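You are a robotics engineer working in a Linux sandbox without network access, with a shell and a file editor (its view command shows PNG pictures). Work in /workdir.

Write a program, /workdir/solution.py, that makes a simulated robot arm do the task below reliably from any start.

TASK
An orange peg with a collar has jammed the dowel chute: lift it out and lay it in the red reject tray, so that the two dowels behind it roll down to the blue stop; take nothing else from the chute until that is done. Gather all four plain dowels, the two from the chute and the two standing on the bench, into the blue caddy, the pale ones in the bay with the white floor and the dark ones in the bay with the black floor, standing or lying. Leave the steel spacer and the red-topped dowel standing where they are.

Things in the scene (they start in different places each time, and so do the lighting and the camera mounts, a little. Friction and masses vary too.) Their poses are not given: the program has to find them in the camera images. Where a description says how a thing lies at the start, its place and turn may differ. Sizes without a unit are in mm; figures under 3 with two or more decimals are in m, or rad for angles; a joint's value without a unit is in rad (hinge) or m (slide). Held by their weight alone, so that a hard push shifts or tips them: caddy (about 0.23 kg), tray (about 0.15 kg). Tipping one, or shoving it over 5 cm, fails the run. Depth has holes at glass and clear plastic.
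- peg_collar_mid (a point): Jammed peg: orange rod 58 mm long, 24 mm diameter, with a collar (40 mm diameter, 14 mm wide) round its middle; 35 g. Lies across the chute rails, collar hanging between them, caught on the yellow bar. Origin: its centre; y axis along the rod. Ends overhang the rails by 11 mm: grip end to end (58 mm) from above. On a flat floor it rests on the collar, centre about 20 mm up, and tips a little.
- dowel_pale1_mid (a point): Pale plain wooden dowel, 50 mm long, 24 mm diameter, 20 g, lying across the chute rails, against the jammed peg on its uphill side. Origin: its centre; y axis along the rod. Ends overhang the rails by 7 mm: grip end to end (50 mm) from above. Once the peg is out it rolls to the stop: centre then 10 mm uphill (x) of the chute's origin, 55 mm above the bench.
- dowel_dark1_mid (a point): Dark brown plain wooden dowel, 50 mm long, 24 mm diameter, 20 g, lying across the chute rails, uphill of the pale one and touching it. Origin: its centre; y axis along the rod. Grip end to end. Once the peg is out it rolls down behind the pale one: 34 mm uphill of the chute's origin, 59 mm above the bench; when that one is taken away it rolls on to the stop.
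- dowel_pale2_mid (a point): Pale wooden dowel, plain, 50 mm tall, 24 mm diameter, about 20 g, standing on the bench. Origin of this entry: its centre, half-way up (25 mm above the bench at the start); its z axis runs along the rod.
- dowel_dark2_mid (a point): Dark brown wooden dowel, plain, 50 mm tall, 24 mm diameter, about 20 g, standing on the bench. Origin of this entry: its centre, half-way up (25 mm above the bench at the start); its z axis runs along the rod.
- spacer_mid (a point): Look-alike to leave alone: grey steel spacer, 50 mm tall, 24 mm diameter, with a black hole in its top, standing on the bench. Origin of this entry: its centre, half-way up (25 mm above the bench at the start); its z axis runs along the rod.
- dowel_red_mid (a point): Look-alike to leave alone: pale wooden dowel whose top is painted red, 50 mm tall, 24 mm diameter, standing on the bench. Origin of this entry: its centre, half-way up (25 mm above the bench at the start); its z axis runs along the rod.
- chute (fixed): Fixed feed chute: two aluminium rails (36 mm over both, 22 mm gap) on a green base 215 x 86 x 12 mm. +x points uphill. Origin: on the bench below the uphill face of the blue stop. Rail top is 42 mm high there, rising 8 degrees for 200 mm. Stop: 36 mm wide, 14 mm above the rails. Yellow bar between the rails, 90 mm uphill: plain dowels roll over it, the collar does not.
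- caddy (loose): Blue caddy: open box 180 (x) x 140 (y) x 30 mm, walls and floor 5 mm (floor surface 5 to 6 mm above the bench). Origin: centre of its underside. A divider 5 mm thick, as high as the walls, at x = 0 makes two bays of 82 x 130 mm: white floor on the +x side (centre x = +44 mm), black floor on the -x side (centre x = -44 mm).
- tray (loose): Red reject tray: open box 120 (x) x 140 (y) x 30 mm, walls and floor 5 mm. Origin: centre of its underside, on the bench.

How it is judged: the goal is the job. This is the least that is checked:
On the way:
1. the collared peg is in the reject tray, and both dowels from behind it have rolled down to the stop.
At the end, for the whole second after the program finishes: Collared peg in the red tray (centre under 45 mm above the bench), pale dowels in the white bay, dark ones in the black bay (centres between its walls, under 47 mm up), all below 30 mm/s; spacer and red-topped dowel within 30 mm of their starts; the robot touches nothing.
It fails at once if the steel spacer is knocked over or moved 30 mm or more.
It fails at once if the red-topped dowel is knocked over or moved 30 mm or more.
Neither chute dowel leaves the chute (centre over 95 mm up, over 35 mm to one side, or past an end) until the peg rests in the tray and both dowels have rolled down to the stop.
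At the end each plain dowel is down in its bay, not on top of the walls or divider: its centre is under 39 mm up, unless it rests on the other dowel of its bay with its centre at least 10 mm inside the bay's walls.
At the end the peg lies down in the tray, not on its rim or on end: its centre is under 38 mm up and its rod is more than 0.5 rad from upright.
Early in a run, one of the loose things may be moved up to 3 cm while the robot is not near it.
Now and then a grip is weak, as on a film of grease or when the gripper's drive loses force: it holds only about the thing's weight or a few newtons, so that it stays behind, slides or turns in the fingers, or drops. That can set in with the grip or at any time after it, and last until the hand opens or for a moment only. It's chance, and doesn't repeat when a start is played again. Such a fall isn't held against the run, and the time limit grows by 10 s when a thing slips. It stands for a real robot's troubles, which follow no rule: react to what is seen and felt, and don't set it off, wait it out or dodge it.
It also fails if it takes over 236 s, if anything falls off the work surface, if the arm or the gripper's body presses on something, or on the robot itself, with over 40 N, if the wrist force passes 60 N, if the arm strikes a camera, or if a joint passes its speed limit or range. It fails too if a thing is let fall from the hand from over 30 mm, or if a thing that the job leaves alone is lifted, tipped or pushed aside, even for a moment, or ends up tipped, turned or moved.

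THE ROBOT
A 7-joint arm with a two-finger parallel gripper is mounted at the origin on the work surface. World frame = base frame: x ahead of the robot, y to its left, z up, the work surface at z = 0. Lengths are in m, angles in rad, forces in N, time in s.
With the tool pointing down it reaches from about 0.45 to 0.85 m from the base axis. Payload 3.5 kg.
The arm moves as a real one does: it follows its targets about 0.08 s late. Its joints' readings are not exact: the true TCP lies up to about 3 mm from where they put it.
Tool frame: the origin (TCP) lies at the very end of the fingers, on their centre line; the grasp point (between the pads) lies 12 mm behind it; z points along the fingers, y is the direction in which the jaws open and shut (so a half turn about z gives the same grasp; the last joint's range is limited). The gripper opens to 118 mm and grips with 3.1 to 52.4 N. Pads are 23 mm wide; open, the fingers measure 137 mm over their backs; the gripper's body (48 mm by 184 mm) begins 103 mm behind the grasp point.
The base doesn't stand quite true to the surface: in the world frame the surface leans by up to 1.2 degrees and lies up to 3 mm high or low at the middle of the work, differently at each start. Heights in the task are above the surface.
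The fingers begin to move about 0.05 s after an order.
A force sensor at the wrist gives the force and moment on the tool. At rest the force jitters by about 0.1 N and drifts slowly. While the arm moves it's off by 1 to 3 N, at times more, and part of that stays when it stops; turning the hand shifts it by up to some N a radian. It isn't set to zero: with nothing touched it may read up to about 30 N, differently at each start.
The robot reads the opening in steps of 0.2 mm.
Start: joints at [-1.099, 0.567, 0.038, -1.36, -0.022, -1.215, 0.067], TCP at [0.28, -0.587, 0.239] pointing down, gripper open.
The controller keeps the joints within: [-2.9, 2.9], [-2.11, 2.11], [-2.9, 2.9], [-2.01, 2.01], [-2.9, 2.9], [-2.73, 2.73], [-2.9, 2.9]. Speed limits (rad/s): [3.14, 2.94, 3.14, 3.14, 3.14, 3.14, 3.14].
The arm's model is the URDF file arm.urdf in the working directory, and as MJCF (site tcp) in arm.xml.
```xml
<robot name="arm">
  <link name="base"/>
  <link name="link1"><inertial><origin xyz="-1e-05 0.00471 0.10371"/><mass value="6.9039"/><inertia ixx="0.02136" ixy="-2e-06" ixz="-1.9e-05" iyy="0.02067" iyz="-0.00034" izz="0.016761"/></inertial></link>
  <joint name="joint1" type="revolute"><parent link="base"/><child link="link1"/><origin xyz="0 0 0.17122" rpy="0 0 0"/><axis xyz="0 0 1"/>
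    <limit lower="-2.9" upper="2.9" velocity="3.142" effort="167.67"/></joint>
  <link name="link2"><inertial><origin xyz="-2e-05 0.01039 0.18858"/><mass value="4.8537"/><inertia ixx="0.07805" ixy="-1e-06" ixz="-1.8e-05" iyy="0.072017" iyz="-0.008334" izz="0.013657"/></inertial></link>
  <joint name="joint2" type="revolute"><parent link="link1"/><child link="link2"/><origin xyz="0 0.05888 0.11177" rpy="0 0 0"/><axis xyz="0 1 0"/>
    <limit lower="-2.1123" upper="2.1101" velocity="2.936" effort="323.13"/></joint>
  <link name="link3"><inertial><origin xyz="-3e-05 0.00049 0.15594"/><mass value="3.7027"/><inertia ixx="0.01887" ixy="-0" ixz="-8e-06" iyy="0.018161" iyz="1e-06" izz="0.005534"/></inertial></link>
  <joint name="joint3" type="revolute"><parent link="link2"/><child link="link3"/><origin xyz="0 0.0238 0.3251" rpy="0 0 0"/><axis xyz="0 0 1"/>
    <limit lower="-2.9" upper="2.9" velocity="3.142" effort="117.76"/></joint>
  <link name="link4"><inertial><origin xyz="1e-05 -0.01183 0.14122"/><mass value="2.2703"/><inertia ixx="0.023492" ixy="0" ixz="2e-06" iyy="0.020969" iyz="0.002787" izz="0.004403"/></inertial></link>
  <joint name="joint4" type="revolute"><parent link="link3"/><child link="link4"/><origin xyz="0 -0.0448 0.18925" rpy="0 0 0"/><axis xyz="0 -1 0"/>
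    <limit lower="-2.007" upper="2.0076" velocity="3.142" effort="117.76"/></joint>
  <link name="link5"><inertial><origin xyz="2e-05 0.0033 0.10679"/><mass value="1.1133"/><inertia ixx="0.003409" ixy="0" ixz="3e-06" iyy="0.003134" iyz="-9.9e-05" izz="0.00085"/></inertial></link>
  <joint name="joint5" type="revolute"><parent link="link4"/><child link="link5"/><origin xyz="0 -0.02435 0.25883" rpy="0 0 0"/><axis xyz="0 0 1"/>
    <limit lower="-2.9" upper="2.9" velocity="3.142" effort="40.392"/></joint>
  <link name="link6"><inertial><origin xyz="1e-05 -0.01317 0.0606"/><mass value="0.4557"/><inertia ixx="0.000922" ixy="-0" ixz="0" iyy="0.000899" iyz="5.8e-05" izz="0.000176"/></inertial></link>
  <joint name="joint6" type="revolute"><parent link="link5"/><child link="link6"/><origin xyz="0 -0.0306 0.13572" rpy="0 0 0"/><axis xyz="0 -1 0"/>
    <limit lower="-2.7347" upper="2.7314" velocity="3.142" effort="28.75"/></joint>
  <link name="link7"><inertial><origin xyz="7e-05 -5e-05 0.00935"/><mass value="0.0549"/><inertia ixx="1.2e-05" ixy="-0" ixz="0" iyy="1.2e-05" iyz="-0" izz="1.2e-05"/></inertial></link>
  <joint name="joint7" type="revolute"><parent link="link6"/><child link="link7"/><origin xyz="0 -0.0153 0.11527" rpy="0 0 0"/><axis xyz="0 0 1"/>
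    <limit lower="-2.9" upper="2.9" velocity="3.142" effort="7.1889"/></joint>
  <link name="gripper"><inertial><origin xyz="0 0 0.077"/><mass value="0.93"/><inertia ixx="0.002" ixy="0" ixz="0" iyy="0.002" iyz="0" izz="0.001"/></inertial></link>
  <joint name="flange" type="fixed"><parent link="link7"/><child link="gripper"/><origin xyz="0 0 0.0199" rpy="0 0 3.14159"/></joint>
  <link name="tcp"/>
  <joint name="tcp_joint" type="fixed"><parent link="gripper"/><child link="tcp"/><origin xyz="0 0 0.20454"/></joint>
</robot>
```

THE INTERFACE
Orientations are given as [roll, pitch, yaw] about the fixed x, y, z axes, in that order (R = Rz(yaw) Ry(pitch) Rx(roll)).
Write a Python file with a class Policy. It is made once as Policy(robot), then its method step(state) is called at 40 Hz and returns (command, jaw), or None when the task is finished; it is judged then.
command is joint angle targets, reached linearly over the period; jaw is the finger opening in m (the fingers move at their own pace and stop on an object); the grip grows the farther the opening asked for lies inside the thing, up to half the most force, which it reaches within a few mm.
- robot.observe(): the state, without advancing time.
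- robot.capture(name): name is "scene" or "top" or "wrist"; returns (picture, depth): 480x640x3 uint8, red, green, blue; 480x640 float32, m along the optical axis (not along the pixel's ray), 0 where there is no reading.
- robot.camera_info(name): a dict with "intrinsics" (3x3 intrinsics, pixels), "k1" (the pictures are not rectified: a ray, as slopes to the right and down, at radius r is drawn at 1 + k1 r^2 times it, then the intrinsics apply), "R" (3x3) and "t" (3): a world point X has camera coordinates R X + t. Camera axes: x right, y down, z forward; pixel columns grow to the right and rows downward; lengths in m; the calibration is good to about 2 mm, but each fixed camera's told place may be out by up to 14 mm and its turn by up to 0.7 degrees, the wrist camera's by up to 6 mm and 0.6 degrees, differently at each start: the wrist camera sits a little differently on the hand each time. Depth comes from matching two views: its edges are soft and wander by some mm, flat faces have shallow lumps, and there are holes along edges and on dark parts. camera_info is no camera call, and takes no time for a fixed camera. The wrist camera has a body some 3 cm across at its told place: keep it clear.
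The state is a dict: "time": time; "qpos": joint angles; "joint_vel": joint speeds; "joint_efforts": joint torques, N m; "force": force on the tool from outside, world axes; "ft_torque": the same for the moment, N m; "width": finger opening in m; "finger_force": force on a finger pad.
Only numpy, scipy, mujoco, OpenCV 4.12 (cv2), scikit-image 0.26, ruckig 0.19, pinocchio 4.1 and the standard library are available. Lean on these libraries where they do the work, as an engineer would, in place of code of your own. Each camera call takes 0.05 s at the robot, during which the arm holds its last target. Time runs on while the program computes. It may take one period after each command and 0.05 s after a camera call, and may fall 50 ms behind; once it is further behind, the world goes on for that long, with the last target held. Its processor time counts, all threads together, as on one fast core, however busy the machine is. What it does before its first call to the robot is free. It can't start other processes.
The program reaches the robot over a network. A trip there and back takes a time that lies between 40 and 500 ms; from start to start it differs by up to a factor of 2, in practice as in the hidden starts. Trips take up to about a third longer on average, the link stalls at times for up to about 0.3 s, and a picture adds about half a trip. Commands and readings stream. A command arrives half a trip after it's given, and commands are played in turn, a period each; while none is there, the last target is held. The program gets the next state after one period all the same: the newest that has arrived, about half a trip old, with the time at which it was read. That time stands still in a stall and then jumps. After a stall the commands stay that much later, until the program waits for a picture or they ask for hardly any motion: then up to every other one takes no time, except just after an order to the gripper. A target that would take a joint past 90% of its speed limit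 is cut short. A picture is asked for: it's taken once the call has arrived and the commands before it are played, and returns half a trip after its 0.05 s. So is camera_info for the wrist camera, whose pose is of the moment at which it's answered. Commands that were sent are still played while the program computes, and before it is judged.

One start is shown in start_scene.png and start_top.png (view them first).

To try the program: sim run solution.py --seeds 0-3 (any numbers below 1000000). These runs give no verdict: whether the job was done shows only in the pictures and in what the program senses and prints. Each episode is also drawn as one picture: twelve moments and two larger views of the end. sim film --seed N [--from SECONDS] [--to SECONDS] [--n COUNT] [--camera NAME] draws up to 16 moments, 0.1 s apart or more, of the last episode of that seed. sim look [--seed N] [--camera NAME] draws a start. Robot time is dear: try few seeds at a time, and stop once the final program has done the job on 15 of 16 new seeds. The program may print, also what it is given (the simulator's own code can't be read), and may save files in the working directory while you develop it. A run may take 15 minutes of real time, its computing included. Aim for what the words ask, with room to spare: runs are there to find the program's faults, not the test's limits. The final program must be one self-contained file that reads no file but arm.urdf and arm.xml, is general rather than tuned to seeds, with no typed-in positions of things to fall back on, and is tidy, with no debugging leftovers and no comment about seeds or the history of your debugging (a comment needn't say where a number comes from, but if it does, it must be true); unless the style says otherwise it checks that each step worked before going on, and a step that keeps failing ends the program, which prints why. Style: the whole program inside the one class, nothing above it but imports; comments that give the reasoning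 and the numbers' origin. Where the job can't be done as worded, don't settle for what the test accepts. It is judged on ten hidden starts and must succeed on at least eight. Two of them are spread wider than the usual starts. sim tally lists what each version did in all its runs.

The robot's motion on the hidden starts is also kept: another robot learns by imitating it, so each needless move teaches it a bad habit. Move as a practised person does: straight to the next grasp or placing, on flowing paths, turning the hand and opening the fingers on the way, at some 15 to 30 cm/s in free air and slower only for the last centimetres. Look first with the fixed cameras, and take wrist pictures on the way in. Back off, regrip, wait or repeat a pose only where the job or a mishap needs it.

```bash
cd /workdir; ls -la; cat arm.xml; sim --help; nproc
```

View /workdir/start_scene.png

View /workdir/start_top.png

```text
total 808
drwxr-xr-x  3 agent agent   4096 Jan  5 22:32 .
drwxr-xr-x 23 root  root    4096 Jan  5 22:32 ..
-rw-r--r--  1 agent agent   3471 Jan  1  1970 arm.urdf
-rw-r--r--  1 agent agent   2404 Jan  1  1970 arm.xml
drwxr-xr-x  2 agent agent   4096 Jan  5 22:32 pics
-rw-r--r--  1 agent agent 424035 Jan  1  1970 start_scene.png
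-rw-r--r--  1 agent agent 377103 Jan  1  1970 start_top.png
<mujoco model="arm">
  <compiler angle="radian" eulerseq="XYZ"/>
  <worldbody>
    <body name="link1" pos="0 0 0.17122" euler="0 0 0">
      <joint name="joint1" axis="0 0 1" range="-2.9 2.9" armature="4.45"/>
      <inertial pos="-1e-05 0.00471 0.10371" mass="6.9039" fullinertia="0.02136 0.02067 0.016761 -2e-06 -1.9e-05 -0.00034"/>
      <body name="link2" pos="0 0.05888 0.11177" euler="0 0 0">
        <joint name="joint2" axis="0 1 0" range="-2.1123 2.1101" armature="11.7"/>
        <inertial pos="-2e-05 0.01039 0.18858" mass="4.8537" fullinertia="0.07805 0.072017 0.013657 -1e-06 -1.8e-05 -0.008334"/>
        <body name="link3" pos="0 0.0238 0.3251" euler="0 0 0">
          <joint name="joint3" axis="0 0 1" range="-2.9 2.9" armature="2.44"/>
          <inertial pos="-3e-05 0.00049 0.15594" mass="3.7027" fullinertia="0.01887 0.018161 0.005534 -0 -8e-06 1e-06"/>
          <body name="link4" pos="0 -0.0448 0.18925" euler="0 0 0">
            <joint name="joint4" axis="0 -1 0" range="-2.007 2.0076" armature="1.5"/>
            <inertial pos="1e-05 -0.01183 0.14122" mass="2.2703" fullinertia="0.023492 0.020969 0.004403 0 2e-06 0.002787"/>
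            <body name="link5" pos="0 -0.02435 0.25883" euler="0 0 0">
              <joint name="joint5" axis="0 0 1" range="-2.9 2.9" armature="0.248"/>
              <inertial pos="2e-05 0.0033 0.10679" mass="1.1133" fullinertia="0.003409 0.003134 0.00085 0 3e-06 -9.9e-05"/>
              <body name="link6" pos="0 -0.0306 0.13572" euler="0 0 0">
                <joint name="joint6" axis="0 -1 0" range="-2.7347 2.7314" armature="0.151"/>
                <inertial pos="1e-05 -0.01317 0.0606" mass="0.4557" fullinertia="0.000922 0.000899 0.000176 -0 0 5.8e-05"/>
                <body name="link7" pos="0 -0.0153 0.11527" euler="0 0 0">
                  <joint name="joint7" axis="0 0 1" range="-2.9 2.9" armature="0.0186"/>
                  <inertial pos="7e-05 -5e-05 0.00935" mass="0.0549" fullinertia="1.2e-05 1.2e-05 1.2e-05 -0 0 -0"/>
                  <body name="gripper" pos="0 0 0.0199" euler="0 0 3.14159">
                    <inertial pos="0 0 0.077" mass="0.93" diaginertia="0.002 0.002 0.001"/>
                    <site name="tcp" pos="0 0 0.20454"/>
                  </body>
                </body>
              </body>
            </body>
          </body>
        </body>
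      </body>
    </body>
  </worldbody>
</mujoco>usage: sim [-h] {run,look,film,tally} ...

positional arguments:
  {run,look,film,tally}

options:
  -h, --help            show this help message and exit
4
```

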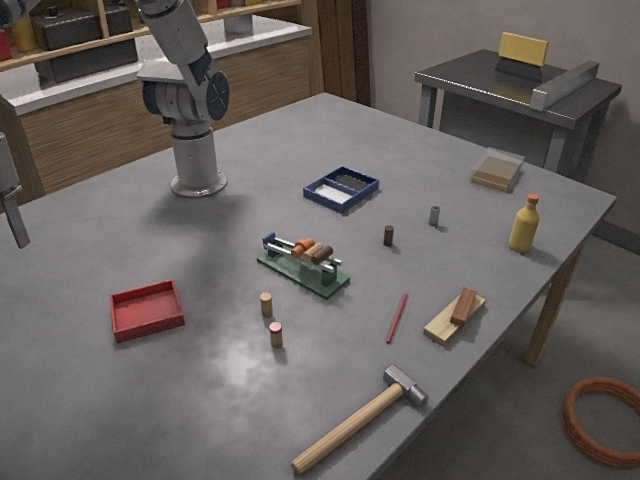

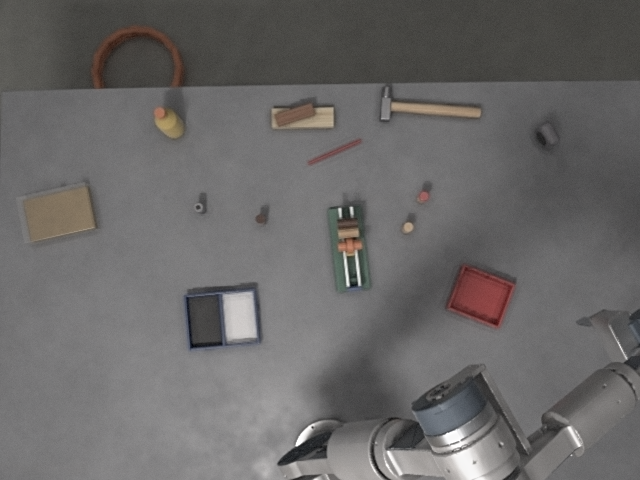

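```bash
cd /workdir; sim run --help; sim look --help; sim film --help; sim tally; mkdir -p d
cat > probe.py <<'E'
import numpy as np, pickle, time, os
class Policy:
    def __init__(s, robot):
        s.r=robot
        o={}
        print(robot.observe())
        for n in ['top','scene','wrist']:
            o[n]=(robot.capture(n),robot.camera_info(n)); print(n,o[n][1],robot.observe()['time'])
        o['state']=robot.observe()
        pickle.dump(o,open('/workdir/d/p%d.pkl'%time.time_ns(),'wb'))
    def step(s,st): return None
E
time sim run probe.py --seeds 0; ls d pics
```

```text
usage: sim run [-h] [--seeds SEEDS] [--film] program

positional arguments:
  program

options:
  -h, --help     show this help message and exit
  --seeds SEEDS
  --film
usage: sim look [-h] [--seed SEED] [--camera CAMERA]

options:
  -h, --help       show this help message and exit
  --seed SEED
  --camera CAMERA
usage: sim film [-h] [--seed SEED] [--from START] [--to STOP] [--n N]
                [--camera CAMERA]

options:
  -h, --help       show this help message and exit
  --seed SEED
  --from START
  --to STOP
  --n N
  --camera CAMERA
no runs yet
seed 0: ran (2.47 s)
  peaks (forces smoothed over 0.04 s; joint_speed as a share of its limit): {'wrist_N': 0.02, 'joint_speed': 0.0}
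  printed:
    {'time': 0.0, 'qpos': array([-1.09919381,  0.56743871,  0.03861131, -1.36061161, -0.02201391,
           -1.21530811,  0.06700278]), 'joint_vel': array([-3.89843280e-03, -1.56318957e-03, -3.19145696e-03, -8.61774442e-06,
            1.49058116e-03,  6.14670412e-03,  7.41419155e-04]), 'joint_efforts': array([-2.62217706e-01, -3.91605063e+01, -1.72716320e+00,  1.18984045e+01,
           -5.77693353e-01,  2.53047937e-02,  1.44297477e-02]), 'force': array([  8.02224714,  15.65567025, -26.23835955]), 'ft_torque': array([ 0.48838372, -0.02318535,  0.13395711]), 'finger_force': 0.0, 'width': 0.11797200000000001}
    top {'intrinsics': array([[617.26319916,   0.        , 328.94720119],
           [  0.        , 617.26319916, 247.42273771],
           [  0.        ,   0.        ,   1.        ]]), 'k1': -0.03414271646609679, 'R': array([[-0.01304782, -0.99985967, -0.01050686],
           [-0.99790321,  0.01368704, -0.06326017],
           [ 0.0633951 ,  0.00965942, -0.99794176]]), 't': array([-0.0127338 ,  0.51879615,  1.57039884])} 0.25
    scene {'intrinsics': array([[489.91062646,   0.        , 319.3892163 ],
           [  0.        , 489.91062646, 234.21044392],
           [  0.        ,   0.        ,   1.        ]]), 'k1': -0.12731949207403975, 'R': array([[ 0.70654458,  0.70758822,  0.01066154],
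           [ 0.41210722, -0.39915843, -0.81904834],
           [-0.57529331,  0.58308786, -0.57362544]]), 't': array([-0.34892243, -0.14095819,  1.47936482])} 0.5667
    wrist {'intrinsics': array([[336.05037931,   0.        , 326.23810044],
           [  0.        , 336.05037931, 234.84851817],
           [  0.        ,   0.        ,   1.        ]]), 'k1': -0.046310290888678454, 'R': array([[-0.90301864, -0.42959928,  0.00133699],
           [-0.41363595,  0.87029582,  0.26737705],
           [-0.11602857,  0.24089343, -0.96359106]]), 't': array([0.00830313, 0.59088677, 0.60267591])} 1.075
1 run
d:
p1799188405663326710.pkl

pics:

real	0m3.304s
user	0m0.016s
sys	0m0.008s
```

```bash
cd /workdir; sed -i '/print(robot.obs/d; s/; print(n,o.*$/; print(robot.observe()["time"],end=" ")/' probe.py; sim run probe.py --seeds 1-11 | grep -v peaks; ls d
cat > v.py <<'E'
import pickle,glob,numpy as np,cv2
fs=sorted(glob.glob('d/p*.pkl'))
D=[pickle.load(open(f,'rb')) for f in fs]
for n in ['top','scene']:
    im=[d[n][0][0][...,::-1] for d in D]
    cv2.imwrite(n+'s.png',np.vstack([np.hstack(im[i:i+3]) for i in range(0,12,3)]))
d=D[0]
rows=[]
for n in ['top','scene','wrist']:
    im,z=d[n][0]
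    lo,hi=np.percentile(z[z>0],[3,80])
    rows.append(np.hstack([im[...,::-1],cv2.applyColorMap((np.clip((z-lo)/(hi-lo),0,1)*255).astype('u1'),cv2.COLORMAP_JET)]))
cv2.imwrite('a.png',np.vstack(rows))
import mujoco
m=mujoco.MjModel.from_xml_path('arm.xml');dd=mujoco.MjData(m)
np.set_printoptions(precision=4,suppress=True)
for d in D:
    dd.qpos[:]=d['state']['qpos'];mujoco.mj_kinematics(m,dd)
    R=dd.site_xmat[0].reshape(3,3);p=dd.site_xpos[0]
    c=d['wrist'][1]
    print([-d[n][1]['R'].T@d[n][1]['t'] for n in ['top','scene']],R.T@(-c['R'].T@c['t']-p),c['intrinsics'][0,0])
print(R,R.T@c['R'].T)
E
python3 v.py
```

View /workdir/tops.png

View /workdir/scenes.png

View /workdir/a.png

```text
seed 1: ran (2.53 s)
  printed:
    0.2417 0.5917 1.125 
seed 2: ran (2.78 s)
  printed:
    0.2917 0.7 1.3583 
seed 3: ran (2.51 s)
  printed:
    0.2333 0.575 1.1167 
seed 4: ran (2.48 s)
  printed:
    0.2417 0.5833 1.0917 
seed 5: ran (3.27 s)
  printed:
    0.375 0.925 1.8 
seed 6: ran (2.68 s)
  printed:
    0.2417 0.5667 1.2833 
seed 7: ran (2.79 s)
  printed:
    0.2917 0.7083 1.3667 
seed 8: ran (2.9 s)
  printed:
    0.3417 0.775 1.475 
seed 9: ran (2.77 s)
  printed:
    0.2917 0.6917 1.35 
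seed 10: ran (2.83 s)
  printed:
    0.2917 0.7167 1.4167 
seed 11: ran (3.1 s)
  printed:
    0.3667 0.8667 1.65 
11 run
p1799188405663326710.pkl
p1799188462515207131.pkl
p1799188462518807011.pkl
p1799188462618132655.pkl
p1799188462667211802.pkl
p1799188466014278703.pkl
p1799188466312446015.pkl
p1799188466418052009.pkl
p1799188466502636684.pkl
p1799188469323947685.pkl
p1799188469763809649.pkl
p1799188469801261877.pkl
[array([ 0.418 , -0.035 ,  1.5999]), array([ 1.1557, -0.672 ,  0.7369])] [ 0.0806 -0.0083 -0.1851] 336.05037930586894
[array([ 0.3883, -0.0161,  1.6212]), array([ 1.1596, -0.6689,  0.7285])] [ 0.0806 -0.0083 -0.1851] 336.05037930586894
[array([ 0.4117, -0.0122,  1.6161]), array([ 1.1793, -0.6395,  0.7253])] [ 0.0806 -0.0083 -0.1851] 336.05037930586894
[array([ 0.4167, -0.0018,  1.6136]), array([ 1.1731, -0.682 ,  0.6853])] [ 0.0806 -0.0083 -0.1851] 336.05037930586894
[array([ 0.4028, -0.013 ,  1.6254]), array([ 1.1696, -0.6611,  0.7124])] [ 0.0806 -0.0083 -0.1851] 336.05037930586894
[array([ 0.4507, -0.024 ,  1.6134]), array([ 1.1694, -0.6653,  0.7239])] [ 0.0806 -0.0083 -0.1851] 336.05037930586894
[array([ 0.4047, -0.0219,  1.6011]), array([ 1.1658, -0.6832,  0.7117])] [ 0.0806 -0.0083 -0.1851] 336.05037930586894
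[array([ 0.3698, -0.0432,  1.598 ]), array([ 1.141 , -0.6856,  0.6942])] [ 0.0806 -0.0083 -0.1851] 336.05037930586894
[array([0.4372, 0.0011, 1.6149]), array([ 1.1982, -0.6586,  0.693 ])] [ 0.0806 -0.0083 -0.1851] 336.05037930586894
[array([0.4314, 0.0091, 1.621 ]), array([ 1.1676, -0.6473,  0.7056])] [ 0.0806 -0.0083 -0.1851] 336.05037930586894
[array([ 0.4537, -0.033 ,  1.6262]), array([ 1.1682, -0.657 ,  0.7114])] [ 0.0806 -0.0083 -0.1851] 336.05037930586894
[array([ 0.3842, -0.0039,  1.6223]), array([ 1.1431, -0.6404,  0.7271])] [ 0.0806 -0.0083 -0.1851] 336.05037930586894
[[ 0.4303 -0.9027 -0.    ]
 [-0.9027 -0.4303  0.0002]
 [-0.0002 -0.0001 -1.    ]] [[-0.0008 -0.964  -0.2661]
 [ 1.     -0.0011  0.0011]
 [-0.0014 -0.2661  0.964 ]]
```

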